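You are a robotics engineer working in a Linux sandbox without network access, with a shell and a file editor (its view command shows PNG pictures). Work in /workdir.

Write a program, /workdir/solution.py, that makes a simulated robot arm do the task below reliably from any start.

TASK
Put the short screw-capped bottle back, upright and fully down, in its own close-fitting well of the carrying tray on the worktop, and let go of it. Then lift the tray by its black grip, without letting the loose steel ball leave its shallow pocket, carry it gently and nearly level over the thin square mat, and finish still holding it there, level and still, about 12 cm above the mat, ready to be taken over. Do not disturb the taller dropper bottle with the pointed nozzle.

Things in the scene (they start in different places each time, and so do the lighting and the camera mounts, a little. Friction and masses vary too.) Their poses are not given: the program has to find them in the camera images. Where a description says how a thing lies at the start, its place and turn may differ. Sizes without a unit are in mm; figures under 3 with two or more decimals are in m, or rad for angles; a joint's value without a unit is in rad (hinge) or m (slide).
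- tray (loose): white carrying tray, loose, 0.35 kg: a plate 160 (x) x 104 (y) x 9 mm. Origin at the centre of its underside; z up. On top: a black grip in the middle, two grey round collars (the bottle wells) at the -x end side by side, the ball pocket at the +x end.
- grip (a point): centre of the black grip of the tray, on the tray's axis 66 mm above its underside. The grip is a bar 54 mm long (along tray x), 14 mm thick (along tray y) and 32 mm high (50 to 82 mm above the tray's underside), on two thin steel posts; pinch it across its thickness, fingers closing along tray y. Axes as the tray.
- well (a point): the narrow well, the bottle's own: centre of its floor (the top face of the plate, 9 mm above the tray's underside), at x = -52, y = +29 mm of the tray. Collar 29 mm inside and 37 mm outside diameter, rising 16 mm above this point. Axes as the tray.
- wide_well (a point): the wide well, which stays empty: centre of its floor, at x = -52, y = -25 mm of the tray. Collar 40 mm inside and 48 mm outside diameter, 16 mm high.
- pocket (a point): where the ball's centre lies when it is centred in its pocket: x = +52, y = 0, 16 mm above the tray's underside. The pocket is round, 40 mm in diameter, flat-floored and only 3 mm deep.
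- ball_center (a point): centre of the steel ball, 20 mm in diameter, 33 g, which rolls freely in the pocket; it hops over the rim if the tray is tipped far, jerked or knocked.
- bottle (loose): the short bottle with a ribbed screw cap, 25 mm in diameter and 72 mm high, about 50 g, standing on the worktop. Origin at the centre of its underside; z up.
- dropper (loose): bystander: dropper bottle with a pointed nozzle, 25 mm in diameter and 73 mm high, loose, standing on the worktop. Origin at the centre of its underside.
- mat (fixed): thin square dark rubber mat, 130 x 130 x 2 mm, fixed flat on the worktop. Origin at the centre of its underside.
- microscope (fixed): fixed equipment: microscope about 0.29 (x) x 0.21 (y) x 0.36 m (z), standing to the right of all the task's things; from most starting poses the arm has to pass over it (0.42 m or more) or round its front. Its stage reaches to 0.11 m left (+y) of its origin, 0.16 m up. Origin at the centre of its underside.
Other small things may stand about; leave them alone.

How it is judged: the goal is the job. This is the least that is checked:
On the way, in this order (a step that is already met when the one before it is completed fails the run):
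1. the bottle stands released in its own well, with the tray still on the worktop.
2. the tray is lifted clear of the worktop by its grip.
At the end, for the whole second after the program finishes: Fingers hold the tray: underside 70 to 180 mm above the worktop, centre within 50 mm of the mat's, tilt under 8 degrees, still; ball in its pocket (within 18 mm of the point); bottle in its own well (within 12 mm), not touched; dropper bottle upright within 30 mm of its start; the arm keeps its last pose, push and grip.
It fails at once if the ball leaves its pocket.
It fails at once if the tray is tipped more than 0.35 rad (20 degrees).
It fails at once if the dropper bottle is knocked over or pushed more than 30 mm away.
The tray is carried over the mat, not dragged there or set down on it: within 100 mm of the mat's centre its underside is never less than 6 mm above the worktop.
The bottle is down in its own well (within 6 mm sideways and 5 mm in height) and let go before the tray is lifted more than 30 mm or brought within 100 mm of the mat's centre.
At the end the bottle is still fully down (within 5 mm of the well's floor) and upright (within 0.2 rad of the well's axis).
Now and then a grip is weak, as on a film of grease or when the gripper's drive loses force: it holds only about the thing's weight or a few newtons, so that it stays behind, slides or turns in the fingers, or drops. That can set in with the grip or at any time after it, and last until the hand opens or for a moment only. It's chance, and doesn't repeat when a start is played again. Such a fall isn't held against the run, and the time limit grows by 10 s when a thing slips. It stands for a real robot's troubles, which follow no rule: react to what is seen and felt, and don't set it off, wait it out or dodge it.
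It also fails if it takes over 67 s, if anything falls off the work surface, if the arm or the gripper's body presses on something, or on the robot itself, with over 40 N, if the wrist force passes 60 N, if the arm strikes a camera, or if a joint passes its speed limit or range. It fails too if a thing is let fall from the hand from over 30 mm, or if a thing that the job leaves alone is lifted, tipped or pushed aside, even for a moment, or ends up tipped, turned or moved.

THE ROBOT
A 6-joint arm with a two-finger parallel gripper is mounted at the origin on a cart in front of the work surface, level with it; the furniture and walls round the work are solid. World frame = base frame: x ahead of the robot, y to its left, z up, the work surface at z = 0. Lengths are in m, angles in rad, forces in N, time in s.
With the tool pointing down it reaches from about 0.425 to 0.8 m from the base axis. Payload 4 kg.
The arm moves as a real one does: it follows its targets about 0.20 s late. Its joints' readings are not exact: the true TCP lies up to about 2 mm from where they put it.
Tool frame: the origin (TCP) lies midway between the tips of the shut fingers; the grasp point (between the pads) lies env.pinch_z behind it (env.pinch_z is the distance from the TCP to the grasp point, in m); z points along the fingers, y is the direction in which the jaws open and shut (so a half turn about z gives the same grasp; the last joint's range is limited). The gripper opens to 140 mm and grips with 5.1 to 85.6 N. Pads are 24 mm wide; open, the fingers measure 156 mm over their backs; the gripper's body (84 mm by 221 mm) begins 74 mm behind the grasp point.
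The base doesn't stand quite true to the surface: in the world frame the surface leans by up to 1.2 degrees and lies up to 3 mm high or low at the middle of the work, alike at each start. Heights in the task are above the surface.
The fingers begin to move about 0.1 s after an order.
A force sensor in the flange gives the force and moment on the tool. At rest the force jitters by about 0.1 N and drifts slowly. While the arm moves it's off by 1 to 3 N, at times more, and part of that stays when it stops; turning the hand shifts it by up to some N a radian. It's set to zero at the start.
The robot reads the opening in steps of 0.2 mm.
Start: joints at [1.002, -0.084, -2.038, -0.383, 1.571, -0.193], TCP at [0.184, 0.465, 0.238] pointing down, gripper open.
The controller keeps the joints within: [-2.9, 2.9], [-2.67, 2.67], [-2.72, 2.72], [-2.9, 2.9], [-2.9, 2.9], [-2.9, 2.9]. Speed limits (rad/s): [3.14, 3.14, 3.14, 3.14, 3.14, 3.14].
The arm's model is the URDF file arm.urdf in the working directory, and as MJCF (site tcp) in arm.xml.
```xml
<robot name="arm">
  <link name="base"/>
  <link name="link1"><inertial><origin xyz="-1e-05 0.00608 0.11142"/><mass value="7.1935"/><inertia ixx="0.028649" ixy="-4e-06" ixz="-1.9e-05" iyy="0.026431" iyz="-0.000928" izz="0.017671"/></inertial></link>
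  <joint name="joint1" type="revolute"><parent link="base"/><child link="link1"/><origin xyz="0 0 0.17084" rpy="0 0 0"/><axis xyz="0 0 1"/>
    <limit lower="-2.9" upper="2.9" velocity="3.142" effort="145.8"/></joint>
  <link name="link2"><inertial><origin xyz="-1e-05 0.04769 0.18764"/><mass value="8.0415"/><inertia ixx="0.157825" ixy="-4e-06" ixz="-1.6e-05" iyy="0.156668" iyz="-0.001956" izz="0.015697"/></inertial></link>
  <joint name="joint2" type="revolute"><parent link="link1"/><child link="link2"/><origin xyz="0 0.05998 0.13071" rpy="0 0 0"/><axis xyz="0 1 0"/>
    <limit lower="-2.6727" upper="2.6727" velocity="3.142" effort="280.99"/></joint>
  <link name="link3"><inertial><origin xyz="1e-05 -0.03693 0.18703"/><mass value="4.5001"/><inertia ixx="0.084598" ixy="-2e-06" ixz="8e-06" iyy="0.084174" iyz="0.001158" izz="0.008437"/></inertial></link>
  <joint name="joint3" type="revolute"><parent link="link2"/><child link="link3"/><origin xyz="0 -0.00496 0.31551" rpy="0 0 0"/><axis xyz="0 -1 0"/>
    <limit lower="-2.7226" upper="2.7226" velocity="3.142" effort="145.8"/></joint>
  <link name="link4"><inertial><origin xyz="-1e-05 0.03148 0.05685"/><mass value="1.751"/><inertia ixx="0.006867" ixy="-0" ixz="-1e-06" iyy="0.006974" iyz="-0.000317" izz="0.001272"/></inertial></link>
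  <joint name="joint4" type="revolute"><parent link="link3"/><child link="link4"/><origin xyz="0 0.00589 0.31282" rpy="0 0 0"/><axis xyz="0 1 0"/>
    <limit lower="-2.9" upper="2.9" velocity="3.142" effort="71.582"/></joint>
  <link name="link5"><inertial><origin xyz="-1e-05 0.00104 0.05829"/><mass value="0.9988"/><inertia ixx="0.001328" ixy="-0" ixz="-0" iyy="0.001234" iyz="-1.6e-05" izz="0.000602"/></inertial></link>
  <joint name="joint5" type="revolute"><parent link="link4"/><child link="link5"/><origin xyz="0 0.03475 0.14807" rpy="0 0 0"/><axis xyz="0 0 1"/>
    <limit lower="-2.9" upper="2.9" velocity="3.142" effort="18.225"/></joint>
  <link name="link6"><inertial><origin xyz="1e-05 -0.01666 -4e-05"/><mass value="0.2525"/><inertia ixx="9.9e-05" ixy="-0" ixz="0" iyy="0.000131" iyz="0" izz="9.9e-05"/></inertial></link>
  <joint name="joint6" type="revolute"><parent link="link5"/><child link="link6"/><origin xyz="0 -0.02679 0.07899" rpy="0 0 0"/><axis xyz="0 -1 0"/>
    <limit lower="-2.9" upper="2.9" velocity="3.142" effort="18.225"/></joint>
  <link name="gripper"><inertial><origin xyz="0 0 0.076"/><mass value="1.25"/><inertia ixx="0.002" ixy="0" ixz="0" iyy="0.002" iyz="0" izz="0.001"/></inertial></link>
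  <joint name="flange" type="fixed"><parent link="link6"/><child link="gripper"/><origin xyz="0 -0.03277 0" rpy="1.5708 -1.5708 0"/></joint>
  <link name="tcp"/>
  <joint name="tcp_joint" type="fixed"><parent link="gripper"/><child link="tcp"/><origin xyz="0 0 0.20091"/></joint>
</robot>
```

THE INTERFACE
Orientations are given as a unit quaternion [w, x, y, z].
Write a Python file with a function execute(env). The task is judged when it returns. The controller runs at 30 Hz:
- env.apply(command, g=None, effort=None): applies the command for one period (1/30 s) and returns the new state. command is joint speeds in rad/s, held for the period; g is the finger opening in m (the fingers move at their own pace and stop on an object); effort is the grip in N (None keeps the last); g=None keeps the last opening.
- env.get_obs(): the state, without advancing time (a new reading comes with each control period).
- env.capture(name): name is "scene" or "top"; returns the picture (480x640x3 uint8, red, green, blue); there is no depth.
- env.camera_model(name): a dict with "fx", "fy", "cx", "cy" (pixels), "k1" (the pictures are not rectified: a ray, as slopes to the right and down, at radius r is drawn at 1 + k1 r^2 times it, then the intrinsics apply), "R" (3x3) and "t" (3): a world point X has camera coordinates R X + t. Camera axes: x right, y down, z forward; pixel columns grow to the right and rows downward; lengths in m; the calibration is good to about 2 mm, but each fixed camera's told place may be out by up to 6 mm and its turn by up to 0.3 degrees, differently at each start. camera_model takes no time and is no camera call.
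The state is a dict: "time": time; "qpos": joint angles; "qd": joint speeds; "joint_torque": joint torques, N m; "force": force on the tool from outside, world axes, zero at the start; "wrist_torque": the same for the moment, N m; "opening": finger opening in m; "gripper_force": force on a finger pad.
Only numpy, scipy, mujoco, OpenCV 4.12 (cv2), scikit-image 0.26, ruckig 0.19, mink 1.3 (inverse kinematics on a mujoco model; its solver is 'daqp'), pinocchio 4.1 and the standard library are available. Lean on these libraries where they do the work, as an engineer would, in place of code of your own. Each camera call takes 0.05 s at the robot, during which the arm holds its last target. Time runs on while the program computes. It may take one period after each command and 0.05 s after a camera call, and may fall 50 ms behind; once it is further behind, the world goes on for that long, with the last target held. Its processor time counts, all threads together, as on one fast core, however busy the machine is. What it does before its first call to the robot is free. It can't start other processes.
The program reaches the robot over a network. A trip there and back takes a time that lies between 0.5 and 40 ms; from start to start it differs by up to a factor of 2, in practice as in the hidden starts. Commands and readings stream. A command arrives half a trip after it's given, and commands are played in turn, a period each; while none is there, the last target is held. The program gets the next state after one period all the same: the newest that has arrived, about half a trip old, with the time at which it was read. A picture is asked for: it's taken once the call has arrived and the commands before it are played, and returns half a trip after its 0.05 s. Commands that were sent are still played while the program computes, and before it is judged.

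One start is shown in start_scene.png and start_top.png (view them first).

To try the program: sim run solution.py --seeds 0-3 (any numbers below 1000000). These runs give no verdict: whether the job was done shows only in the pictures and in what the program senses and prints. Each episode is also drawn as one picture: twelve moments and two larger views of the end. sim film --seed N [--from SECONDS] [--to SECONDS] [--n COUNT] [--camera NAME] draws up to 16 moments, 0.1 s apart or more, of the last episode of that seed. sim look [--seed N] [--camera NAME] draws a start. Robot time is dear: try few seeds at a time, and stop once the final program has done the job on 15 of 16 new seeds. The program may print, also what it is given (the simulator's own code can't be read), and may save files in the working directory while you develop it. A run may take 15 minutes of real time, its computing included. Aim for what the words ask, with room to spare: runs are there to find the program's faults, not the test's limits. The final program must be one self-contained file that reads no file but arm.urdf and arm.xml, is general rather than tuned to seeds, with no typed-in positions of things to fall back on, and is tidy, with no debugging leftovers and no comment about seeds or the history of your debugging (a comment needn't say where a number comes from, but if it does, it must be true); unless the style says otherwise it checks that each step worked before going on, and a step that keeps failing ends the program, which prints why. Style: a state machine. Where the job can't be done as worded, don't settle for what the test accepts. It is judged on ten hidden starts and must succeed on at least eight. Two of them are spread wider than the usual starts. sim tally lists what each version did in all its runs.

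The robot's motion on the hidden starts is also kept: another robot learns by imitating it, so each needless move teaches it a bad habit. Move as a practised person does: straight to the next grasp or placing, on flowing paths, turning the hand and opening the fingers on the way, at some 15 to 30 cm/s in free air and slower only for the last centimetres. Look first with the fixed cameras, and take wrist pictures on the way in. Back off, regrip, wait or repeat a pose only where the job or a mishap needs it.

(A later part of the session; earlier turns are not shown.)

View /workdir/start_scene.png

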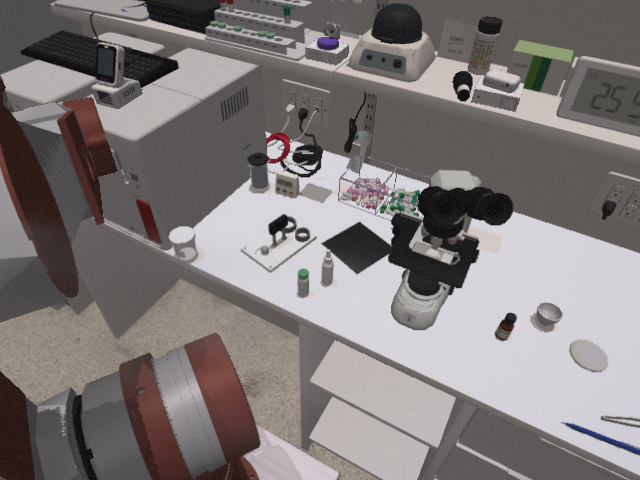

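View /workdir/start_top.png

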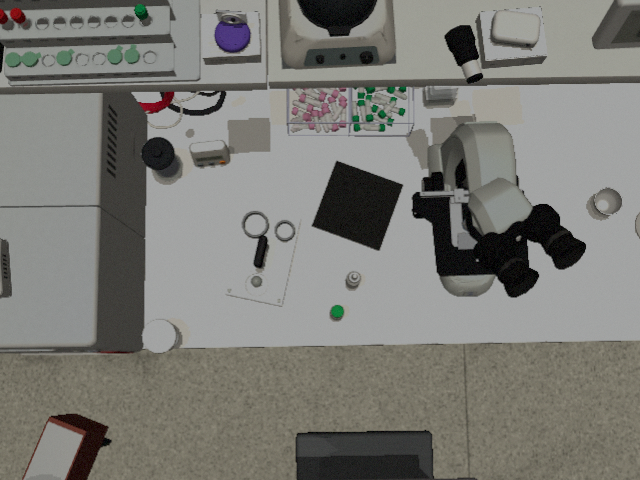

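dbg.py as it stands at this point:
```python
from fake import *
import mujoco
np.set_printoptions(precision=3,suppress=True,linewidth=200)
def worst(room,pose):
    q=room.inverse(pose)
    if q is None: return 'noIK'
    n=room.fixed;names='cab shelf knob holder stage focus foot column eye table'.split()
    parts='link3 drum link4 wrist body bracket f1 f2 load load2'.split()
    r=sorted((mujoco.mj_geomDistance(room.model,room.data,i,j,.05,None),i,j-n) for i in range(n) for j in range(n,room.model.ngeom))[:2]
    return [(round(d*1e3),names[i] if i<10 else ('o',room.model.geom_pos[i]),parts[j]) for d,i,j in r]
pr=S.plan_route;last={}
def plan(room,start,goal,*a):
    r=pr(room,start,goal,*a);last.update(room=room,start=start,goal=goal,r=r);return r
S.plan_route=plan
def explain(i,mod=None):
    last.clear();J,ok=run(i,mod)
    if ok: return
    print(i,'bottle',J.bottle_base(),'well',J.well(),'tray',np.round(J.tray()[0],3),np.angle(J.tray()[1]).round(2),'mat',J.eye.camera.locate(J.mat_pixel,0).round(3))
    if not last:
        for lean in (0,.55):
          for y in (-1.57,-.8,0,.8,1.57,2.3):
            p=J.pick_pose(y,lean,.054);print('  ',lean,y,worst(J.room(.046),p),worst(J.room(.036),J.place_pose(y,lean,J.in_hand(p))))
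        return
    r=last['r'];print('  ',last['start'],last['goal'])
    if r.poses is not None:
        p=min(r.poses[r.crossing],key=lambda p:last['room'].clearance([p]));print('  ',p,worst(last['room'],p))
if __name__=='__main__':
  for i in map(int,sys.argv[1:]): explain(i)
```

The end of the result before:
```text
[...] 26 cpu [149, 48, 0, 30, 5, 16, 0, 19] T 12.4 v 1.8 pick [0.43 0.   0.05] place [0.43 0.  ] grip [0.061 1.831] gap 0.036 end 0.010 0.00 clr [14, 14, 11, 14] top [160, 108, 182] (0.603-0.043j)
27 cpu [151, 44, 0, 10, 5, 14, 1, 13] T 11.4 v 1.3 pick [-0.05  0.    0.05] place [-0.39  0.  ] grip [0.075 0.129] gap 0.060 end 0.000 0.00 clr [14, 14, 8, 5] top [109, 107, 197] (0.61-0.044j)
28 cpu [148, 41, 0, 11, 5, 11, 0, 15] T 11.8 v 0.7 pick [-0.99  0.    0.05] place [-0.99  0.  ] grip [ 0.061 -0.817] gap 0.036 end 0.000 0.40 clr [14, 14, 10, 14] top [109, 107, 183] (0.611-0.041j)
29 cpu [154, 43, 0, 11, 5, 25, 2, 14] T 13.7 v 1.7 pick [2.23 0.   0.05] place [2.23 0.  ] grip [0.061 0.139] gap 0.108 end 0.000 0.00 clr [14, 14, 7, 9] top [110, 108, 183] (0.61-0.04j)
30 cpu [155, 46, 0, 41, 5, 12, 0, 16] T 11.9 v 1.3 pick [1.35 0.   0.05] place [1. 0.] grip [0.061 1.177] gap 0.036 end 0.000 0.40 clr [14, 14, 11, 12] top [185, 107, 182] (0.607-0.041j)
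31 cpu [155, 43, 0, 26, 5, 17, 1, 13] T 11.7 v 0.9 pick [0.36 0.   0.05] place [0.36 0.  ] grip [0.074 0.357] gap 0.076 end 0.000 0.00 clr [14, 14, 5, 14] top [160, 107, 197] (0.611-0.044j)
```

```bash
cd /workdir; cat > devtail.py <<'E'


import pickle, hashlib, time as _t
class Spy:
    def __init__(s,env): s.env=env;s.pinch_z=env.pinch_z;s.log=[];s.pics=[];s.tag='';s.job=None;s.fault=None
    def get_obs(s): return s.env.get_obs()
    def camera_model(s,n): return s.env.camera_model(n)
    def capture(s,n):
        b=s.env.get_obs();im=s.env.capture(n);s.pics.append((n,s.tag,im,b,s.env.get_obs(),len(s.log)));return im
    def apply(s,v,g=None,e=None):
        if s.fault: g,e=s.fault(s,g,e)
        o=s.env.apply(v,g,e);s.log.append((s.tag,v,g,e,o,s.job.arm.target.copy()));return o
def execute(env):
    np.set_printoptions(precision=2,suppress=True,linewidth=200)
    spy=Spy(env);job=spy.job=Job(spy);line=[]
    for st in State:
        n=st.name.lower()
        if hasattr(job,n):
            def wrap(f,n):
                def g():
                    spy.tag=n;line.append('%s@%.1f'%(n,job.arm.state['time']));return f()
                return g
            setattr(job,n,wrap(getattr(job,n),n))
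    setup(job,spy)
    try: job.run();print('DONE')
    except Failure as f: print('Stopped',f)
    finally:
        print(' '.join(line));spy.tag='end';spy.capture('top');spy.capture('scene')
        h=hashlib.md5(repr(env.camera_model('top')['t']).encode()+env.camera_model('top')['t'].tobytes()).hexdigest()[:6]
        print('log',h,'cam',job.eye.error*job.eye.PRIOR*1e3,len(job.eye.views))
        pickle.dump((spy.log,spy.pics,{n:env.camera_model(n) for n in ('top','scene')},job.eye.error),open('data/run_%s.pkl'%h,'wb'))
E
cat > su_check.py <<'E'
def setup(job,spy):
    ins,look,grip=job.insert,job.look,job.grip_bottle
    def insert():
        s=ins();print('release: open',job.arm.state['opening'],'base err',(job.arm.pose()-job.hover_pose())[:3]*1e3+[0,0,HOVER*1e3])
        return State.STEP_BACK if s is State.REACH_TRAY else s
    def look2():
        old=job.well_pixels;s=look()
        if old is not None: print('PLACED',(job.bottle_base()-job.well())*1e3,'yaw %.2f'%job.place_turn[0],'well moved',(job.well_pixels-old).ravel()*1.7)
        return s
    def grip2():
        s=grip();print('grip',job.arm.state['opening'],job.arm.state['gripper_force'],'qerr',(job.arm.q-job.arm.joints())*1e3,'off',(job.bottle_base()-job.arm.pose()[:3])@hand_rotation(job.arm.pose())*1e3);return s
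    job.insert,job.look,job.grip_bottle=insert,look2,grip2
E
cat > dev.sh <<'E'
#!/bin/bash
cat solution.py devtail.py $1 > dev.py; shift; sim run dev.py --seeds "$@"
E
chmod +x dev.sh; ./dev.sh su_check.py 0,1,4
```

```text
seed 0: ran (27.07 s, 0.5 s of it while the program computed)
  peaks (forces smoothed over 0.04 s; joint_speed as a share of its limit): {'wrist_N': 4.87, 'joint_speed': 0.65}
  printed:
    grip 0.023865 15.98784863948822 qerr [-0.17  2.26 -1.37 -0.72  0.31 -0.03] off [ 1.23  0.72 55.23]
    3.6 s: the bottle slipped; will put the bottle down for a new grip
    PLACED [-136.64 -160.45  -10.13] yaw 2.32 well moved [ 0.02 -0.01  0.04  0.06]
    grip 0.023865 15.999950766563416 qerr [ 0.61  1.27 -1.2  -0.73  0.01  0.03] off [-0.95 -0.09 54.76]
    release: open 0.030895 base err [ 0.16  0.1  -0.45]
    PLACED [-0.35 -0.16 -0.  ] yaw -0.82 well moved [-0.   -0.26 -0.11 -0.14]
    17.6 s: the tray slipped; will put the tray down for a new grip
    PLACED [-0.32 -0.35 -0.  ] yaw -0.82 well moved [-0.14  0.54 -0.35  0.81]
    DONE
    look@0.0 reach_bottle@0.1 grip_bottle@2.8 carry_bottle@3.3 put_bottle_back@3.6 step_back@3.6 look@6.4 reach_bottle@6.5 grip_bottle@8.3 carry_bottle@8.8 insert@10.8 step_back@12.4 look@14.7 reach_tray@14.8 grip_tray@16.8 carry_tray@17.2 put_tray_back@17.6 step_back@17.6 look@20.1 reach_tray@20.1 grip_tray@22.1 carry_tray@22.5
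    log 151496 cam [-0.1   0.76  3.93 -3.19 -0.76 -2.15] 9
seed 1: ran (17.49 s, 0.28 s of it while the program computed)
  peaks (forces smoothed over 0.04 s; joint_speed as a share of its limit): {'wrist_N': 5.12, 'joint_speed': 0.46}
  printed:
    grip 0.023865 16.002082228660583 qerr [-0.3   1.69 -0.87 -0.45  0.19 -0.4 ] off [ 0.32  0.61 55.02]
    release: open 0.030895 base err [ 0.21 -0.01 -0.42]
    PLACED [-0.23  0.05 -0.  ] yaw -1.55 well moved [ 0.04 -0.21 -0.04 -0.09]
    DONE
    look@0.0 reach_bottle@0.1 grip_bottle@3.0 carry_bottle@3.4 insert@5.2 step_back@6.8 look@9.5 reach_tray@9.6 grip_tray@11.9 carry_tray@12.3
    log 6789ca cam [-1.89 -1.17 -0.23  2.23 -4.28  1.58] 5
seed 4: ran (16.29 s, 0.28 s of it while the program computed)
  peaks (forces smoothed over 0.04 s; joint_speed as a share of its limit): {'wrist_N': 6.46, 'joint_speed': 0.58}
  printed:
    grip 0.023865 15.995592176914215 qerr [-0.27  1.94 -1.18 -0.58  0.08 -0.01] off [-0.03  0.28 55.15]
    release: open 0.030895 base err [ 0.01  0.   -1.01]
    PLACED [0.8  0.23 0.  ] yaw 2.60 well moved [ 0.02 -0.13 -0.15 -0.09]
    DONE
    look@0.0 reach_bottle@0.1 grip_bottle@2.8 carry_bottle@3.3 insert@5.1 step_back@6.7 look@9.6 reach_tray@9.7 grip_tray@11.6 carry_tray@12.0
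    log b0154d cam [-0.63 -1.86  4.77  2.37 -1.62  4.45] 5
seed 0 drawn, picture: /workdir/pics/film_41_0.png
seed 1 drawn, picture: /workdir/pics/film_41_1.png
seed 4 drawn, picture: /workdir/pics/film_41_4.png
3 run
```

```bash
cd /workdir; cat > lg.py <<'E'
import pickle,sys,numpy as np,solution as S
np.set_printoptions(precision=2,suppress=True,linewidth=200)
log,pics,cams,err=pickle.load(open(f'data/run_{sys.argv[1]}.pkl','rb'));K=S.Kinematics(.0115)
a=list(map(float,sys.argv[2:]))
for t0,t1,n in zip(a[::3],a[1::3],a[2::3]):
  for tag,v,g,e,o,tg in [l for l in log if t0<=l[4]['time']<=t1][::int(n)]:
    print('%.2f %-12s'%(o['time'],tag[:12]),(K.pose(o['qpos']+S.JOINT_OFFSETS)[:3]*1e3).round(1),'tz %.1f g %.1f op %.2f gf %.1f'%(tg[2]*1e3,g*1e3,o['opening']*1e3,o['gripper_force']),o['force'],o['wrist_torque'])
  print()
E
python lg.py 151496 2.8 4.3 1 10.7 12.5 1 16.8 18.4 1 22.4 27 5
```

View /workdir/pics/film_41_0.png

```text
2.81 reach_bottle [422.2 113.3  62.6] tz 51.7 g 46.0 op 46.07 gf 0.0 [-8.66 -3.48 -1.21] [-0.13  0.33 -0.01]
2.84 grip_bottle  [422.  113.3  59.9] tz 51.6 g 43.0 op 46.07 gf 0.0 [-8.81 -3.59 -0.96] [-0.13  0.33 -0.01]
2.88 grip_bottle  [421.9 113.3  57.9] tz 51.6 g 40.0 op 46.07 gf 0.0 [-8.59 -3.6  -1.01] [-0.11  0.33 -0.01]
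2.91 grip_bottle  [421.9 113.3  56.4] tz 51.6 g 37.0 op 46.07 gf 0.0 [-8.21 -3.75 -0.59] [-0.12  0.31 -0.01]
2.94 grip_bottle  [421.9 113.4  55.5] tz 51.6 g 34.0 op 44.59 gf 0.0 [-7.87 -2.93 -0.22] [-0.12  0.31 -0.01]
2.98 grip_bottle  [421.9 113.4  54.8] tz 51.6 g 31.0 op 42.37 gf 0.0 [-8.52 -3.23 -0.1 ] [-0.1   0.3  -0.01]
3.01 grip_bottle  [421.8 113.4  54.3] tz 51.6 g 28.0 op 39.77 gf 0.0 [-8.93 -3.42 -0.03] [-0.12  0.32 -0.02]
3.04 grip_bottle  [421.7 113.5  53.9] tz 51.6 g 25.0 op 37.00 gf 0.0 [-8.58 -3.01 -0.01] [-0.11  0.32 -0.01]
3.08 grip_bottle  [421.6 113.5  53.6] tz 51.6 g 22.0 op 34.04 gf 0.0 [-8.13 -3.07 -0.21] [-0.11  0.3  -0.01]
3.11 grip_bottle  [421.5 113.5  53.3] tz 51.6 g 19.0 op 31.08 gf 0.0 [-8.02 -2.75 -0.17] [-0.12  0.31 -0.02]
3.14 grip_bottle  [421.4 113.5  53.1] tz 51.6 g 0.0 op 28.12 gf 0.0 [-8.3  -3.5  -0.19] [-0.13  0.31  0.  ]
3.17 grip_bottle  [421.2 113.5  52.9] tz 51.6 g 0.0 op 25.16 gf 0.0 [-8.5  -3.27 -0.31] [-0.1   0.3  -0.01]
3.21 grip_bottle  [421.2 113.5  52.9] tz 51.6 g 0.0 op 23.87 gf 16.0 [-8.7  -3.55  1.  ] [-0.15  0.38 -0.01]
3.29 carry_bottle [421.3 113.5  52.8] tz 51.6 g 0.0 op 23.87 gf 16.0 [-9.15 -3.54  2.91] [-0.19  0.48 -0.01]
3.33 carry_bottle [421.3 113.5  52.8] tz 51.6 g 0.0 op 23.87 gf 16.0 [-9.06 -3.65  3.72] [-0.2   0.52 -0.  ]
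3.36 carry_bottle [421.3 113.5  52.8] tz 51.7 g 0.0 op 23.87 gf 16.0 [-8.11 -3.8   1.01] [-0.15  0.26 -0.  ]
3.39 carry_bottle [420.9 113.6  52.4] tz 51.9 g 0.0 op 24.23 gf 5.0 [-8.3  -3.34  0.9 ] [-0.1   0.24 -0.01]
3.42 carry_bottle [420.5 113.6  52.1] tz 52.6 g 0.0 op 24.23 gf 2.9 [-8.95 -3.49 -0.08] [-0.11  0.31 -0.01]
3.46 carry_bottle [420.4 113.6  52.1] tz 53.1 g 0.0 op 24.23 gf 2.5 [-8.99 -3.11  0.36] [-0.11  0.31 -0.01]
3.49 carry_bottle [420.3 113.6  52. ] tz 53.5 g 0.0 op 24.23 gf 2.5 [-8.73 -2.88  0.26] [-0.09  0.28 -0.02]
3.52 carry_bottle [420.1 113.5  52. ] tz 53.9 g 0.0 op 24.23 gf 2.4 [-8.51 -3.17 -0.45] [-0.11  0.3  -0.01]
3.56 carry_bottle [419.9 113.5  52.1] tz 54.1 g 0.0 op 24.23 gf 2.4 [-8.94 -3.38 -0.55] [-0.11  0.33 -0.01]
3.59 carry_bottle [419.8 113.5  52.4] tz 54.2 g 0.0 op 24.23 gf 2.4 [-9.08 -2.83 -0.62] [-0.11  0.33 -0.02]
3.62 step_back    [419.8 113.5  52.8] tz 54.2 g 36.0 op 24.23 gf 2.4 [-8.96 -3.56 -0.89] [-0.13  0.33 -0.01]
3.66 step_back    [420.  113.5  53.2] tz 54.2 g 36.0 op 24.23 gf 2.4 [-8.76 -3.64 -0.66] [-0.13  0.32 -0.  ]
3.69 step_back    [420.  113.5  53.5] tz 54.2 g 36.0 op 24.23 gf 2.4 [-8.76 -3.4  -0.49] [-0.12  0.32 -0.02]
3.73 step_back    [420.1 113.5  53.7] tz 54.2 g 36.0 op 26.82 gf 0.0 [-9.16 -3.35 -0.37] [-0.11  0.32 -0.01]
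3.76 step_back    [420.1 113.5  53.8] tz 54.2 g 36.0 op 31.08 gf 0.0 [-8.77 -3.25 -0.37] [-0.12  0.32 -0.01]
3.79 step_back    [420.1 113.5  53.9] tz 54.2 g 36.0 op 33.67 gf 0.0 [-8.67 -3.41 -0.26] [-0.12  0.32 -0.01]
3.83 step_back    [420.1 113.5  54. ] tz 54.2 g 36.0 op 34.78 gf 0.0 [-8.96 -3.46 -0.37] [-0.12  0.31 -0.01]
3.86 step_back    [420.1 113.5  54. ] tz 54.2 g 36.0 op 35.34 gf 0.0 [-8.87 -3.47 -0.22] [-0.13  0.32 -0.  ]
3.89 step_back    [420.1 113.5  54. ] tz 54.5 g 36.0 op 35.70 gf 0.0 [-8.74 -3.31 -0.51] [-0.13  0.32 -0.01]
3.92 step_back    [420.  113.5  54.1] tz 55.3 g 36.0 op 35.89 gf 0.0 [-8.92 -3.28 -0.51] [-0.12  0.31 -0.01]
3.96 step_back    [419.9 113.4  54.1] tz 56.9 g 36.0 op 35.89 gf 0.0 [-8.78 -3.35 -0.39] [-0.12  0.31 -0.01]
3.99 step_back    [419.8 113.4  54.4] tz 59.5 g 36.0 op 35.89 gf 0.0 [-8.86 -2.82 -0.39] [-0.12  0.33 -0.01]
4.03 step_back    [419.5 113.3  54.9] tz 63.2 g 36.0 op 35.89 gf 0.0 [-8.86 -2.72 -0.83] [-0.1   0.31 -0.01]
4.06 step_back    [419.2 113.3  55.9] tz 68.2 g 36.0 op 36.08 gf 0.0 [-8.62 -3.09 -0.62] [-0.1   0.31 -0.02]
4.09 step_back    [418.9 113.3  57.6] tz 74.4 g 36.0 op 36.08 gf 0.0 [-8.53 -3.26 -1.31] [-0.11  0.31 -0.01]
4.12 step_back    [418.5 113.2  60.1] tz 81.7 g 36.0 op 36.08 gf 0.0 [-8.61 -4.39 -1.62] [-0.14  0.31 -0.02]
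4.16 step_back    [418.2 113.2  63.4] tz 90.0 g 36.0 op 36.08 gf 0.0 [-8.78 -4.56 -1.98] [-0.1   0.32 -0.01]
4.19 step_back    [418.1 113.2  67.8] tz 98.9 g 36.0 op 36.08 gf 0.0 [-8.56 -4.18 -1.67] [-0.11  0.34 -0.01]
4.22 step_back    [418.2 113.2  73.3] tz 108.3 g 36.0 op 36.08 gf 0.0 [-8.42 -4.44 -1.15] [-0.12  0.31 -0.02]
4.26 step_back    [418.4 113.2  79.7] tz 117.9 g 36.0 op 36.08 gf 0.0 [-8.37 -4.32 -0.98] [-0.12  0.31 -0.01]
4.29 step_back    [418.7 113.3  86.9] tz 127.5 g 36.0 op 36.08 gf 0.0 [-9.16 -3.18 -1.15] [-0.12  0.31 -0.  ]

10.72 carry_bottle [554.1 272.3  98.4] tz 89.7 g 0.0 op 23.87 gf 16.0 [  5.59 -13.67   0.56] [-0.45 -0.2  -0.14]
10.76 carry_bottle [554.8 272.7  96.9] tz 87.7 g 0.0 op 23.87 gf 16.0 [  4.84 -13.9    1.07] [-0.47 -0.2  -0.14]
10.79 carry_bottle [555.3 272.9  95. ] tz 86.3 g 0.0 op 23.87 gf 16.0 [  4.64 -14.27   0.41] [-0.48 -0.21 -0.15]
10.82 carry_bottle [555.3 272.9  92.7] tz 85.3 g 0.0 op 23.87 gf 16.0 [  5.28 -14.36  -0.27] [-0.48 -0.19 -0.14]
10.86 insert       [555.3 272.9  90.5] tz 84.5 g 0.0 op 23.87 gf 16.0 [  4.91 -13.8   -0.82] [-0.49 -0.18 -0.14]
10.89 insert       [555.3 273.   88.7] tz 83.7 g 0.0 op 23.87 gf 16.0 [  5.56 -13.85  -0.82] [-0.49 -0.17 -0.14]
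10.93 insert       [555.6 273.1  87.3] tz 82.8 g 0.0 op 23.87 gf 16.0 [  5.23 -13.93  -1.43] [-0.48 -0.16 -0.14]
10.96 insert       [555.9 273.3  86.4] tz 82.0 g 0.0 op 23.87 gf 16.0 [  5.92 -13.44  -1.03] [-0.47 -0.19 -0.14]
10.99 insert       [556.2 273.4  85.6] tz 81.2 g 0.0 op 23.87 gf 16.0 [  5.45 -13.37  -0.74] [-0.48 -0.2  -0.13]
11.03 insert       [556.4 273.5  84.7] tz 80.3 g 0.0 op 23.87 gf 16.0 [  5.44 -13.8   -0.12] [-0.49 -0.18 -0.14]
11.06 insert       [556.6 273.6  83.9] tz 79.5 g 0.0 op 23.87 gf 16.0 [  5.63 -13.71  -0.24] [-0.5  -0.18 -0.14]
11.09 insert       [556.7 273.7  83.1] tz 78.7 g 0.0 op 23.87 gf 16.0 [  5.25 -13.85  -0.5 ] [-0.49 -0.17 -0.15]
11.12 insert       [556.8 273.8  82.3] tz 77.8 g 0.0 op 23.87 gf 16.0 [  5.01 -13.86  -0.38] [-0.48 -0.17 -0.14]
11.16 insert       [556.9 273.8  81.5] tz 77.0 g 0.0 op 23.87 gf 16.0 [  4.71 -13.26  -0.61] [-0.49 -0.17 -0.14]
11.19 insert       [556.9 273.8  80.6] tz 76.2 g 0.0 op 23.87 gf 16.0 [  4.87 -13.24  -0.54] [-0.49 -0.17 -0.14]
11.22 insert       [556.9 273.9  79.7] tz 75.3 g 0.0 op 23.87 gf 16.0 [  5.34 -13.47  -0.31] [-0.5  -0.17 -0.14]
11.26 insert       [556.8 273.9  78.8] tz 74.5 g 0.0 op 23.87 gf 16.0 [  4.79 -14.04  -0.18] [-0.5  -0.17 -0.14]
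11.29 insert       [556.8 273.8  77.9] tz 73.7 g 0.0 op 23.87 gf 16.0 [  4.67 -13.83  -0.54] [-0.49 -0.16 -0.14]
11.32 insert       [556.7 273.8  77. ] tz 72.8 g 0.0 op 23.87 gf 16.0 [  4.63 -13.79  -0.6 ] [-0.5  -0.17 -0.15]
11.36 insert       [556.7 273.8  76.1] tz 72.0 g 0.0 op 23.87 gf 16.0 [  4.85 -13.55  -0.41] [-0.49 -0.16 -0.14]
11.39 insert       [556.7 273.9  75.3] tz 71.2 g 0.0 op 23.87 gf 16.0 [  5.24 -13.53  -0.15] [-0.48 -0.18 -0.14]
11.43 insert       [556.7 273.8  74.4] tz 70.3 g 0.0 op 23.87 gf 16.0 [  5.56 -13.99  -0.98] [-0.49 -0.19 -0.14]
11.46 insert       [556.7 273.9  73.5] tz 69.5 g 0.0 op 23.87 gf 16.0 [  5.89 -13.81  -0.58] [-0.49 -0.18 -0.14]
11.49 insert       [556.7 273.9  72.7] tz 68.7 g 0.0 op 23.87 gf 16.0 [  5.11 -13.29  -0.91] [-0.48 -0.17 -0.14]
11.53 insert       [556.7 273.9  71.9] tz 67.8 g 0.0 op 23.87 gf 16.0 [  5.24 -13.52  -0.5 ] [-0.48 -0.18 -0.14]
11.56 insert       [556.6 273.8  71. ] tz 67.0 g 0.0 op 23.87 gf 16.0 [  5.13 -13.52  -0.02] [-0.48 -0.18 -0.15]
11.59 insert       [556.6 273.9  70.2] tz 66.3 g 0.0 op 23.87 gf 16.0 [  5.29 -13.13   0.1 ] [-0.48 -0.18 -0.14]
11.62 insert       [556.6 273.8  69.3] tz 65.6 g 0.0 op 23.87 gf 16.0 [  5.01 -13.6    0.24] [-0.48 -0.17 -0.14]
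11.66 insert       [556.6 273.8  68.5] tz 65.1 g 0.0 op 23.87 gf 16.0 [  5.41 -13.79   0.18] [-0.49 -0.17 -0.14]
11.69 insert       [556.6 273.8  67.7] tz 64.7 g 0.0 op 23.87 gf 16.0 [  5.2  -13.92   0.15] [-0.49 -0.19 -0.14]
11.72 insert       [556.5 273.8  66.9] tz 64.3 g 0.0 op 23.87 gf 16.0 [  5.71 -13.78   0.  ] [-0.49 -0.2  -0.14]
11.76 insert       [556.5 273.8  66.3] tz 64.0 g 0.0 op 23.87 gf 16.0 [  5.4  -13.83  -0.1 ] [-0.5  -0.19 -0.15]
11.79 insert       [556.5 273.8  65.7] tz 63.8 g 0.0 op 23.87 gf 16.0 [  5.65 -13.6   -0.8 ] [-0.49 -0.18 -0.14]
11.82 insert       [556.5 273.8  65.3] tz 63.5 g 0.0 op 23.87 gf 16.0 [  5.46 -13.55  -0.19] [-0.49 -0.19 -0.14]
11.86 insert       [556.5 273.8  64.9] tz 63.3 g 0.0 op 23.87 gf 16.0 [  5.4  -13.49  -0.26] [-0.48 -0.18 -0.14]
11.89 insert       [556.5 273.8  64.5] tz 63.1 g 0.0 op 23.87 gf 16.0 [  6.09 -13.96  -0.7 ] [-0.49 -0.19 -0.13]
11.93 insert       [556.6 273.8  64.3] tz 62.8 g 0.0 op 23.87 gf 16.0 [  5.69 -13.67  -0.22] [-0.48 -0.19 -0.14]
11.96 insert       [556.6 273.8  64. ] tz 62.6 g 0.0 op 23.87 gf 16.0 [  6.11 -13.51  -0.51] [-0.48 -0.19 -0.15]
11.99 insert       [556.6 273.8  63.7] tz 62.4 g 0.0 op 23.87 gf 16.0 [  5.77 -13.43  -0.37] [-0.49 -0.19 -0.14]
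12.03 insert       [556.6 273.9  63.5] tz 62.1 g 0.0 op 23.87 gf 16.0 [  5.49 -13.98  -0.74] [-0.5  -0.18 -0.14]
12.06 insert       [556.6 273.9  63.2] tz 61.9 g 0.0 op 23.87 gf 16.0 [  5.68 -13.37  -0.58] [-0.49 -0.18 -0.14]
12.09 insert       [556.6 273.9  62.9] tz 61.7 g 0.0 op 23.87 gf 16.0 [  5.86 -13.43  -0.27] [-0.49 -0.18 -0.15]
12.12 insert       [556.6 273.9  62.7] tz 61.4 g 0.0 op 23.87 gf 16.0 [  5.77 -13.74  -0.28] [-0.5  -0.19 -0.14]
12.16 insert       [556.6 273.9  62.5] tz 61.2 g 0.0 op 23.87 gf 16.0 [  4.57 -13.46   1.48] [-0.55 -0.04 -0.13]
12.19 insert       [556.8 273.9  62.4] tz 61.0 g 0.0 op 23.87 gf 16.0 [  5.33 -13.51  -0.03] [-0.49 -0.14 -0.14]
12.22 insert       [557.  273.9  62.4] tz 62.5 g 36.0 op 23.87 gf 16.0 [  4.46 -13.72   3.12] [-0.6   0.01 -0.14]
12.26 insert       [557.  273.9  62.4] tz 62.5 g 36.0 op 23.87 gf 16.0 [  4.99 -13.57   2.06] [-0.53 -0.04 -0.13]
12.29 insert       [557.  273.9  62.4] tz 62.5 g 36.0 op 23.87 gf 16.0 [  4.6  -13.68   2.16] [-0.54 -0.04 -0.14]
12.32 insert       [556.9 273.9  62.3] tz 62.5 g 36.0 op 26.45 gf 0.0 [  5.3  -12.92   0.29] [-0.46 -0.18 -0.14]
12.36 insert       [556.7 273.9  62.1] tz 62.5 g 36.0 op 30.89 gf 0.0 [  5.38 -13.25  -0.29] [-0.48 -0.17 -0.14]
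12.39 step_back    [556.5 273.8  61.9] tz 62.5 g 36.0 op 33.48 gf 0.0 [  5.04 -13.46  -0.11] [-0.5  -0.16 -0.13]
12.43 step_back    [556.5 273.8  61.9] tz 62.5 g 36.0 op 34.78 gf 0.0 [  5.17 -13.32  -0.25] [-0.5  -0.16 -0.14]
12.46 step_back    [556.5 273.8  61.9] tz 62.5 g 36.0 op 35.34 gf 0.0 [  5.01 -13.28   0.16] [-0.49 -0.18 -0.14]
12.49 step_back    [556.5 273.8  61.9] tz 62.5 g 36.0 op 35.70 gf 0.0 [  5.36 -13.17   0.53] [-0.49 -0.19 -0.14]

16.80 grip_tray    [576.9 220.9  64.3] tz 60.7 g 33.0 op 36.08 gf 0.0 [  6.39 -12.12  -1.15] [-0.45 -0.21 -0.13]
16.83 grip_tray    [577.  220.9  62.6] tz 60.7 g 30.0 op 36.08 gf 0.0 [  6.1  -11.99  -0.92] [-0.44 -0.21 -0.13]
16.87 grip_tray    [577.3 221.   61.8] tz 60.7 g 27.0 op 36.08 gf 0.0 [  6.32 -12.33  -0.48] [-0.45 -0.21 -0.13]
16.90 grip_tray    [577.7 221.1  61.5] tz 60.7 g 24.0 op 34.59 gf 0.0 [  6.82 -12.3   -0.13] [-0.45 -0.23 -0.14]
16.93 grip_tray    [578.1 221.2  61.5] tz 60.7 g 21.0 op 32.38 gf 0.0 [  6.63 -12.77  -0.16] [-0.45 -0.22 -0.13]
16.97 grip_tray    [578.5 221.3  61.6] tz 60.7 g 18.0 op 29.79 gf 0.0 [  5.86 -12.82  -0.1 ] [-0.45 -0.21 -0.12]
17.00 grip_tray    [578.7 221.3  61.7] tz 60.7 g 15.0 op 27.01 gf 0.0 [  6.2  -12.68   0.2 ] [-0.45 -0.22 -0.14]
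17.03 grip_tray    [578.7 221.4  61.7] tz 60.7 g 12.0 op 24.05 gf 0.0 [  6.07 -12.5    0.46] [-0.44 -0.2  -0.13]
17.07 grip_tray    [578.7 221.4  61.6] tz 60.7 g 9.0 op 21.09 gf 0.0 [  6.14 -12.58   0.17] [-0.45 -0.21 -0.13]
17.10 grip_tray    [578.7 221.3  61.5] tz 60.7 g 0.0 op 18.13 gf 0.0 [  6.31 -12.15   0.34] [-0.45 -0.2  -0.13]
17.13 grip_tray    [578.7 221.3  61.4] tz 60.7 g 0.0 op 15.17 gf 0.0 [  6.04 -12.33   0.46] [-0.44 -0.21 -0.14]
17.17 grip_tray    [578.7 221.3  61.4] tz 60.7 g 0.0 op 13.69 gf 60.0 [  4.06 -11.89   2.71] [-0.41  0.07 -0.14]
17.20 carry_tray   [578.7 221.3  61.4] tz 60.7 g 0.0 op 13.69 gf 60.0 [  6.11 -12.46   0.12] [-0.39 -0.27 -0.15]
17.23 carry_tray   [578.7 221.3  61.4] tz 60.7 g 0.0 op 13.69 gf 60.0 [  5.07 -12.91   1.24] [-0.48 -0.06 -0.15]
17.27 carry_tray   [578.7 221.3  61.4] tz 60.7 g 0.0 op 13.69 gf 60.0 [  4.65 -12.51   1.52] [-0.46  0.06 -0.15]
17.30 carry_tray   [578.7 221.3  61.4] tz 60.8 g 0.0 op 13.69 gf 60.0 [  4.58 -12.77   1.78] [-0.45  0.03 -0.14]
17.33 carry_tray   [578.7 221.3  61.4] tz 60.9 g 0.0 op 13.69 gf 60.0 [  5.62 -12.6    0.34] [-0.4  -0.19 -0.04]
17.37 carry_tray   [578.8 221.3  61.4] tz 61.2 g 0.0 op 13.88 gf 30.2 [  6.08 -12.3    0.34] [-0.33 -0.31 -0.12]
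17.40 carry_tray   [578.7 221.3  61.4] tz 61.7 g 0.0 op 13.88 gf 25.6 [  5.7  -12.37   0.92] [-0.32 -0.26 -0.11]
17.43 carry_tray   [578.7 221.3  61.4] tz 62.4 g 0.0 op 13.88 gf 24.6 [  6.09 -12.38   0.59] [-0.32 -0.27 -0.12]
17.47 carry_tray   [578.7 221.3  61.4] tz 63.0 g 0.0 op 13.88 gf 24.3 [  6.82 -12.43   0.29] [-0.3  -0.44 -0.12]
17.50 carry_tray   [578.7 221.3  61.4] tz 63.4 g 0.0 op 13.88 gf 24.3 [  6.98 -12.09  -0.42] [-0.27 -0.51 -0.14]
17.53 carry_tray   [578.4 221.2  61.4] tz 63.8 g 0.0 op 13.88 gf 24.3 [  6.77 -12.04  -1.89] [-0.28 -0.45 -0.14]
17.57 carry_tray   [578.1 221.1  61.4] tz 64.0 g 0.0 op 13.88 gf 24.3 [  6.47 -11.54  -2.67] [-0.27 -0.43 -0.15]
17.60 carry_tray   [577.8 221.   61.6] tz 64.1 g 0.0 op 13.88 gf 24.3 [  6.15 -12.12  -3.19] [-0.34 -0.33 -0.14]
17.63 step_back    [577.6 220.9  61.7] tz 64.1 g 36.0 op 13.88 gf 24.3 [  6.07 -11.91  -3.4 ] [-0.37 -0.29 -0.14]
17.67 step_back    [577.5 221.   62. ] tz 64.1 g 36.0 op 13.88 gf 24.3 [  5.56 -12.21  -2.91] [-0.34 -0.26 -0.14]
17.70 step_back    [577.6 221.   62.3] tz 64.1 g 36.0 op 13.88 gf 24.3 [  5.43 -12.05  -2.71] [-0.4  -0.19 -0.13]
17.73 step_back    [577.9 221.   62.9] tz 64.1 g 36.0 op 16.46 gf 0.0 [  5.33 -11.72  -0.78] [-0.43 -0.16 -0.13]
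17.77 step_back    [578.3 221.   63.6] tz 64.1 g 36.0 op 21.46 gf 0.0 [  5.89 -12.34  -0.07] [-0.48 -0.23 -0.13]
17.80 step_back    [578.5 221.1  64. ] tz 64.1 g 36.0 op 27.56 gf 0.0 [  6.17 -11.74   0.66] [-0.44 -0.22 -0.12]
17.83 step_back    [578.4 221.1  64. ] tz 64.1 g 36.0 op 31.82 gf 0.0 [  5.89 -11.58   0.05] [-0.41 -0.2  -0.12]
17.87 step_back    [578.2 221.1  63.9] tz 64.2 g 36.0 op 33.85 gf 0.0 [  5.96 -12.01  -0.31] [-0.43 -0.18 -0.13]
17.90 step_back    [578.1 221.   63.8] tz 64.5 g 36.0 op 34.96 gf 0.0 [  6.   -11.79  -0.52] [-0.44 -0.19 -0.13]
17.93 step_back    [578.1 221.   63.8] tz 65.3 g 36.0 op 35.52 gf 0.0 [  6.25 -11.86  -0.18] [-0.43 -0.21 -0.13]
17.97 step_back    [578.1 221.   64. ] tz 66.8 g 36.0 op 35.70 gf 0.0 [  6.24 -12.1   -0.22] [-0.44 -0.22 -0.12]
18.00 step_back    [577.9 220.9  64.2] tz 69.4 g 36.0 op 35.89 gf 0.0 [  6.26 -11.74  -0.31] [-0.44 -0.22 -0.13]
18.03 step_back    [577.6 220.9  64.6] tz 73.2 g 36.0 op 35.89 gf 0.0 [  6.36 -12.15  -0.43] [-0.44 -0.23 -0.13]
18.07 step_back    [577.3 220.8  65.5] tz 78.1 g 36.0 op 35.89 gf 0.0 [  6.07 -11.35  -0.91] [-0.44 -0.2  -0.12]
18.10 step_back    [577.1 220.7  67.2] tz 84.3 g 36.0 op 36.08 gf 0.0 [  5.59 -12.59  -1.56] [-0.45 -0.2  -0.13]
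18.13 step_back    [576.9 220.7  69.8] tz 91.6 g 36.0 op 36.08 gf 0.0 [  5.42 -12.21  -2.02] [-0.45 -0.21 -0.13]
18.17 step_back    [576.9 220.6  73.4] tz 99.8 g 36.0 op 36.08 gf 0.0 [  6.03 -12.48  -2.63] [-0.46 -0.2  -0.13]
18.20 step_back    [577.1 220.7  78.1] tz 108.8 g 36.0 op 36.08 gf 0.0 [  5.4  -13.46  -2.61] [-0.45 -0.2  -0.13]
18.23 step_back    [577.3 220.8  83.9] tz 118.1 g 36.0 op 36.08 gf 0.0 [  5.31 -13.46  -1.97] [-0.45 -0.2  -0.13]
18.27 step_back    [577.5 220.8  90.4] tz 127.7 g 36.0 op 36.08 gf 0.0 [  6.21 -12.48  -2.05] [-0.43 -0.21 -0.13]
18.30 step_back    [577.7 220.9  97.7] tz 137.3 g 36.0 op 36.08 gf 0.0 [  7.08 -12.6   -0.81] [-0.45 -0.21 -0.13]
18.33 step_back    [578.  220.9 105.8] tz 146.9 g 36.0 op 36.08 gf 0.0 [  6.71 -12.37  -0.13] [-0.45 -0.22 -0.13]
18.37 step_back    [578.1 221.  114.3] tz 156.4 g 36.0 op 36.08 gf 0.0 [  6.6  -12.51   0.68] [-0.44 -0.23 -0.13]
18.40 step_back    [578.1 221.  123.2] tz 166.0 g 36.0 op 36.08 gf 0.0 [  6.77 -11.57  -0.41] [-0.44 -0.25 -0.13]

22.41 grip_tray    [577.9 221.4  61.7] tz 60.7 g 12.0 op 24.05 gf 0.0 [  6.34 -11.94   0.15] [-0.44 -0.21 -0.13]
22.57 carry_tray   [577.8 221.3  61.4] tz 60.7 g 0.0 op 13.69 gf 60.0 [  5.82 -11.98   0.32] [-0.39 -0.26 -0.14]
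22.74 carry_tray   [577.8 221.3  61.4] tz 61.2 g 0.0 op 13.69 gf 60.0 [  4.92 -12.72   2.1 ] [-0.47  0.01 -0.14]
22.91 carry_tray   [577.4 221.1  61.4] tz 66.3 g 0.0 op 13.69 gf 60.0 [  6.51 -11.86  -0.98] [-0.34 -0.54 -0.14]
23.07 carry_tray   [575.3 220.6  65.9] tz 80.6 g 0.0 op 13.69 gf 60.0 [  5.67 -12.79  -4.45] [-0.46 -0.2  -0.13]
23.24 carry_tray   [576.5 220.8  82.7] tz 103.3 g 0.0 op 13.69 gf 60.0 [  5.48 -12.35  -4.27] [-0.43 -0.21 -0.13]
23.41 carry_tray   [577.4 219.2 105.7] tz 129.4 g 0.0 op 13.69 gf 60.0 [  6.12 -11.8   -4.15] [-0.4  -0.2  -0.13]
23.57 carry_tray   [579.4 211.4 131.1] tz 154.2 g 0.0 op 13.69 gf 60.0 [  6.91 -11.49  -4.13] [-0.39 -0.19 -0.13]
23.74 carry_tray   [583.3 195.2 155. ] tz 172.2 g 0.0 op 13.69 gf 60.0 [  6.11 -10.43  -3.54] [-0.37 -0.2  -0.13]
23.91 carry_tray   [588.6 172.3 172. ] tz 180.7 g 0.0 op 13.69 gf 60.0 [  6.89 -11.54  -3.37] [-0.4  -0.2  -0.13]
24.07 carry_tray   [594.  147.1 180. ] tz 182.4 g 0.0 op 13.69 gf 60.0 [ 6.35 -9.58 -5.24] [-0.42 -0.23 -0.12]
24.24 carry_tray   [599.5 121.4 182. ] tz 182.4 g 0.0 op 13.69 gf 60.0 [  8.14 -10.29  -3.42] [-0.39 -0.24 -0.12]
24.41 carry_tray   [605.3  95.7 183.4] tz 182.4 g 0.0 op 13.69 gf 60.0 [ 6.56 -9.96 -3.51] [-0.38 -0.25 -0.11]
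24.57 carry_tray   [610.9  70.6 183.4] tz 182.4 g 0.0 op 13.69 gf 60.0 [ 7.63 -9.92 -3.86] [-0.4  -0.26 -0.12]
24.74 carry_tray   [615.6  49.5 183.4] tz 182.4 g 0.0 op 13.69 gf 60.0 [  6.04 -10.38  -3.99] [-0.41 -0.25 -0.1 ]
24.91 carry_tray   [618.5  36.4 183.4] tz 182.4 g 0.0 op 13.69 gf 60.0 [ 6.73 -8.91 -3.75] [-0.4  -0.27 -0.1 ]
25.07 carry_tray   [619.9  31.5 182.7] tz 182.4 g 0.0 op 13.69 gf 60.0 [ 7.14 -9.01 -4.13] [-0.36 -0.26 -0.11]
25.24 carry_tray   [620.3  30.4 182.5] tz 182.4 g 0.0 op 13.69 gf 60.0 [ 6.92 -9.04 -3.84] [-0.34 -0.24 -0.11]
25.41 carry_tray   [620.5  30.1 182.5] tz 182.4 g 0.0 op 13.69 gf 60.0 [ 6.97 -8.37 -4.06] [-0.33 -0.25 -0.1 ]
25.57 carry_tray   [620.5  29.9 182.4] tz 182.4 g 0.0 op 13.69 gf 60.0 [ 6.89 -8.67 -3.71] [-0.32 -0.24 -0.1 ]
```

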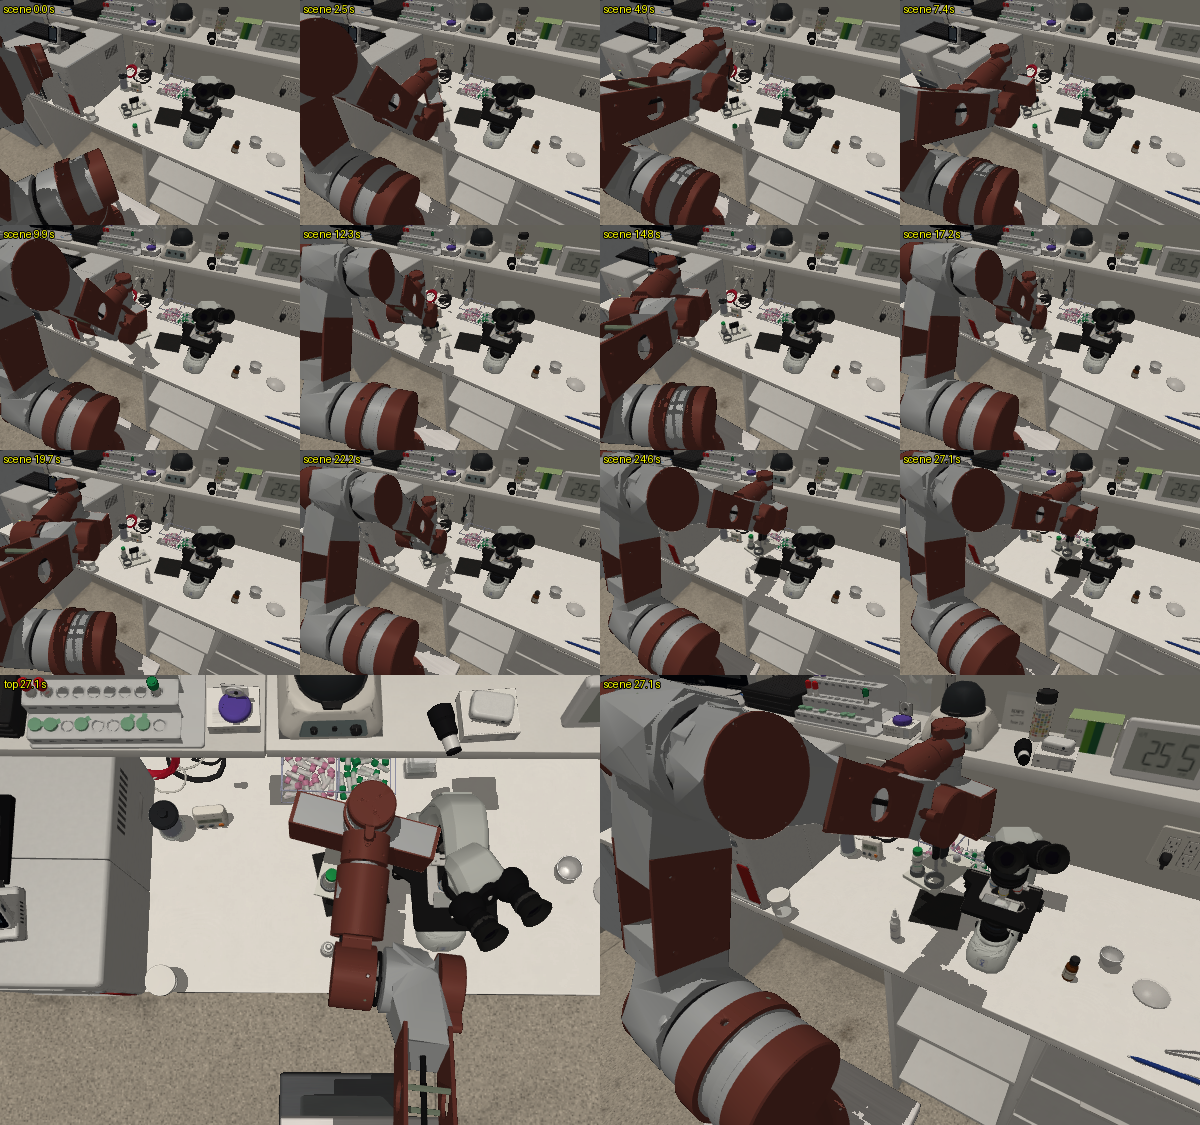

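```bash
cd /workdir; cat > t15.py <<'E'
from dbg import *
J=S.Job(Env(5));J.look();r=J.room(.046);print(J.eye.camera.locate(J.microscope_pixel,.135),[np.round(J.eye.camera.locate(p,.07),3) for p in J.bystander_pixels])
for lean,al in((0,.075),(-.3,.07),(-.55,.054),(-.55,.065)):
  for y in np.arange(-1.9,-.9,.175): p=J.pick_pose(y,lean,al);print(lean,round(y,2),worst(r,p),worst(r,p+[0,0,.045,0,0]))
E
python t15.py
```

```text
(0.6060492957733399-0.04449999999695507j) [np.complex128(0.762+0.042j), np.complex128(0.766+0.068j), np.complex128(0.758-0.004j), np.complex128(0.756+0.152j), np.complex128(0.428+0.01j), np.complex128(0.77-0.044j), np.complex128(0.762+0.094j), np.complex128(0.778+0.014j), np.complex128(0.71+0.272j), np.complex128(0.764+0.12j), np.complex128(0.744-0.044j), np.complex128(0.736+0.28j), np.complex128(0.778-0.02j), np.complex128(0.73+0.324j), np.complex128(0.378+0.404j), np.complex128(0.778+0.164j), np.complex128(0.388+0.358j), np.complex128(0.692+0.402j)]
0 -1.9 [(-9, 'holder', 'body'), (-6, 'column', 'body')] [(-6, 'column', 'body'), (3, 'stage', 'f2')]
0 -1.72 [(-9, 'holder', 'body'), (4, 'stage', 'body')] [(8, 'stage', 'f2'), (12, 'column', 'body')]
0 -1.55 [(-9, 'holder', 'body'), (4, 'stage', 'body')] [(12, 'stage', 'f1'), (13, 'stage', 'f2')]
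0 -1.37 [(-9, 'holder', 'body'), (0, 'column', 'body')] [(0, 'eye', 'body'), (6, 'stage', 'f1')]
0 -1.2 [(2, 'stage', 'f1'), (4, 'stage', 'body')] [(2, 'stage', 'f1'), (20, 'column', 'link4')]
0 -1.02 [(-2, 'stage', 'f1'), (1, 'foot', 'f1')] [(-2, 'stage', 'f1'), (7, 'eye', 'body')]
-0.3 -1.9 [(-21, 'holder', 'body'), (-10, 'knob', 'body')] [(0, 'stage', 'f1'), (0, 'stage', 'f2')]
-0.3 -1.72 [(-15, 'holder', 'body'), (-5, 'knob', 'body')] [(0, 'stage', 'f1'), (0, 'stage', 'f2')]
-0.3 -1.55 [(-2, 'holder', 'body'), (0, 'knob', 'body')] [(0, 'stage', 'f2'), (9, 'stage', 'f1')]
-0.3 -1.37 [(3, 'knob', 'body'), (4, 'stage', 'f1')] [(4, 'stage', 'f1'), (14, 'stage', 'f2')]
-0.3 -1.2 [(-1, 'stage', 'f1'), (2, 'foot', 'f1')] [(-1, 'stage', 'f1'), (0, 'foot', 'f1')]
-0.3 -1.02 [(-5, 'stage', 'f1'), (-2, 'foot', 'f1')] [(-5, 'stage', 'f1'), (23, 'foot', 'f1')]
-0.55 -1.9 [(-26, 'knob', 'body'), (-20, 'holder', 'body')] [(-1, 'stage', 'f2'), (5, 'holder', 'body')]
-0.55 -1.72 [(-8, 'knob', 'body'), (-2, ('o', array([0.428, 0.01 , 0.05 ])), 'body')] [(3, 'stage', 'f2'), (12, 'stage', 'f1')]
-0.55 -1.55 [(-2, ('o', array([0.428, 0.01 , 0.05 ])), 'body'), (0, 'stage', 'body')] [(0, 'stage', 'f2'), (8, 'stage', 'f1')]
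-0.55 -1.37 [(-2, ('o', array([0.428, 0.01 , 0.05 ])), 'body'), (0, 'stage', 'body')] [(2, 'stage', 'f1'), (13, 'stage', 'f2')]
-0.55 -1.2 [(1, 'foot', 'f1'), (4, 'stage', 'f1')] [(-2, 'stage', 'f1'), (0, 'column', 'f1')]
-0.55 -1.02 [(-3, 'foot', 'f1'), (0, 'foot', 'f2')] [(-6, 'stage', 'f1'), (0, 'stage', 'f2')]
-0.55 -1.9 [(-20, 'holder', 'body'), (-16, 'knob', 'body')] [(-1, 'stage', 'f2'), (0, 'knob', 'body')]
-0.55 -1.72 [(-7, 'knob', 'body'), (-1, 'holder', 'body')] [(3, 'stage', 'f2'), (12, 'stage', 'f1')]
-0.55 -1.55 [(0, 'foot', 'f1'), (8, 'stage', 'f1')] [(0, 'stage', 'f1'), (9, 'stage', 'f2')]
-0.55 -1.37 [(0, 'column', 'f2'), (2, 'stage', 'f1')] [(0, 'knob', 'f2'), (0, 'stage', 'f1')]
-0.55 -1.2 [(-2, 'stage', 'f1'), (0, 'holder', 'body')] [(-2, 'stage', 'f1'), (18, 'stage', 'f2')]
-0.55 -1.02 [(-5, 'stage', 'f1'), (-3, 'foot', 'f1')] [(-6, 'stage', 'f1'), (18, 'foot', 'f1')]
```

```bash
cd /workdir; cat > t16.py <<'E'
from dbg import *
from scipy.optimize import lsq_linear
J=S.Job(Env(5));J.look();rng=np.random.default_rng(0)
for tol,it in ((1e-6,35),(1e-8,100),(1e-4,35)):
  r=J.room(.046);r.model.opt.ccd_tolerance=tol;r.model.opt.ccd_iterations=it;m,d=r.model,r.data;n=bad=0;ex=[]
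  for k in range(400):
    p=np.r_[rng.uniform(.45,.65),rng.uniform(-.05,.05),rng.uniform(.03,.15),rng.uniform(-2,2),rng.choice([0,.3,-.55])]
    if r.inverse(p) is None: continue
    for i in range(10):
      for j in range(r.fixed,m.ngeom):
        if m.geom_type[j]!=6: continue
        g=mujoco.mj_geomDistance(m,d,i,j,.014,None)
        if np.linalg.norm(d.geom_xpos[i]-d.geom_xpos[j])>m.geom_rbound[i]+m.geom_rbound[j]+.02 and g>=.014 or (i<2 and g>=.014): continue
        A=np.c_[d.geom_xmat[i].reshape(3,3),-d.geom_xmat[j].reshape(3,3)];h=np.r_[m.geom_size[i],m.geom_size[j]]
        e=min(.014,np.linalg.norm(lsq_linear(A,d.geom_xpos[j]-d.geom_xpos[i],(-h,h),method='bvls').fun));n+=1
        if abs(max(g,0)-e)>.001: bad+=1;ex.append((round(g,5),round(e,4)))
  print(tol,n,bad,ex[:12])
E
python t16.py
```

```text
1e-06 7763 35 [(0.0, np.float64(0.009)), (0.0, np.float64(0.003)), (0.0, np.float64(0.0136)), (0.0, np.float64(0.0045)), (0.0, np.float64(0.0059)), (0.0, np.float64(0.0083)), (0.0, np.float64(0.005)), (0.0, np.float64(0.006)), (0.0, np.float64(0.0064)), (0.0, np.float64(0.0055)), (0.0, np.float64(0.0038)), (0.0, np.float64(0.0076))]
1e-08 7878 40 [(0.0, np.float64(0.0096)), (0.0, np.float64(0.0069)), (0.0, np.float64(0.0105)), (0.0, np.float64(0.0108)), (0.0, np.float64(0.0037)), (0.0, np.float64(0.0129)), (0.0, np.float64(0.0084)), (0.0, np.float64(0.0093)), (0.0, np.float64(0.0127)), (0.0, np.float64(0.0099)), (0.0, np.float64(0.0034)), (0.0, np.float64(0.0095))]
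0.0001 7795 43 [(0.0, np.float64(0.0032)), (0.0, np.float64(0.0093)), (0.0, np.float64(0.0077)), (0.0, np.float64(0.0027)), (0.0, np.float64(0.0075)), (0.0, np.float64(0.0078)), (0.0, np.float64(0.0127)), (0.0, np.float64(0.0044)), (0.0, np.float64(0.0116)), (0.0, np.float64(0.0038)), (0.0, np.float64(0.0023)), (0.0, np.float64(0.0063))]
```

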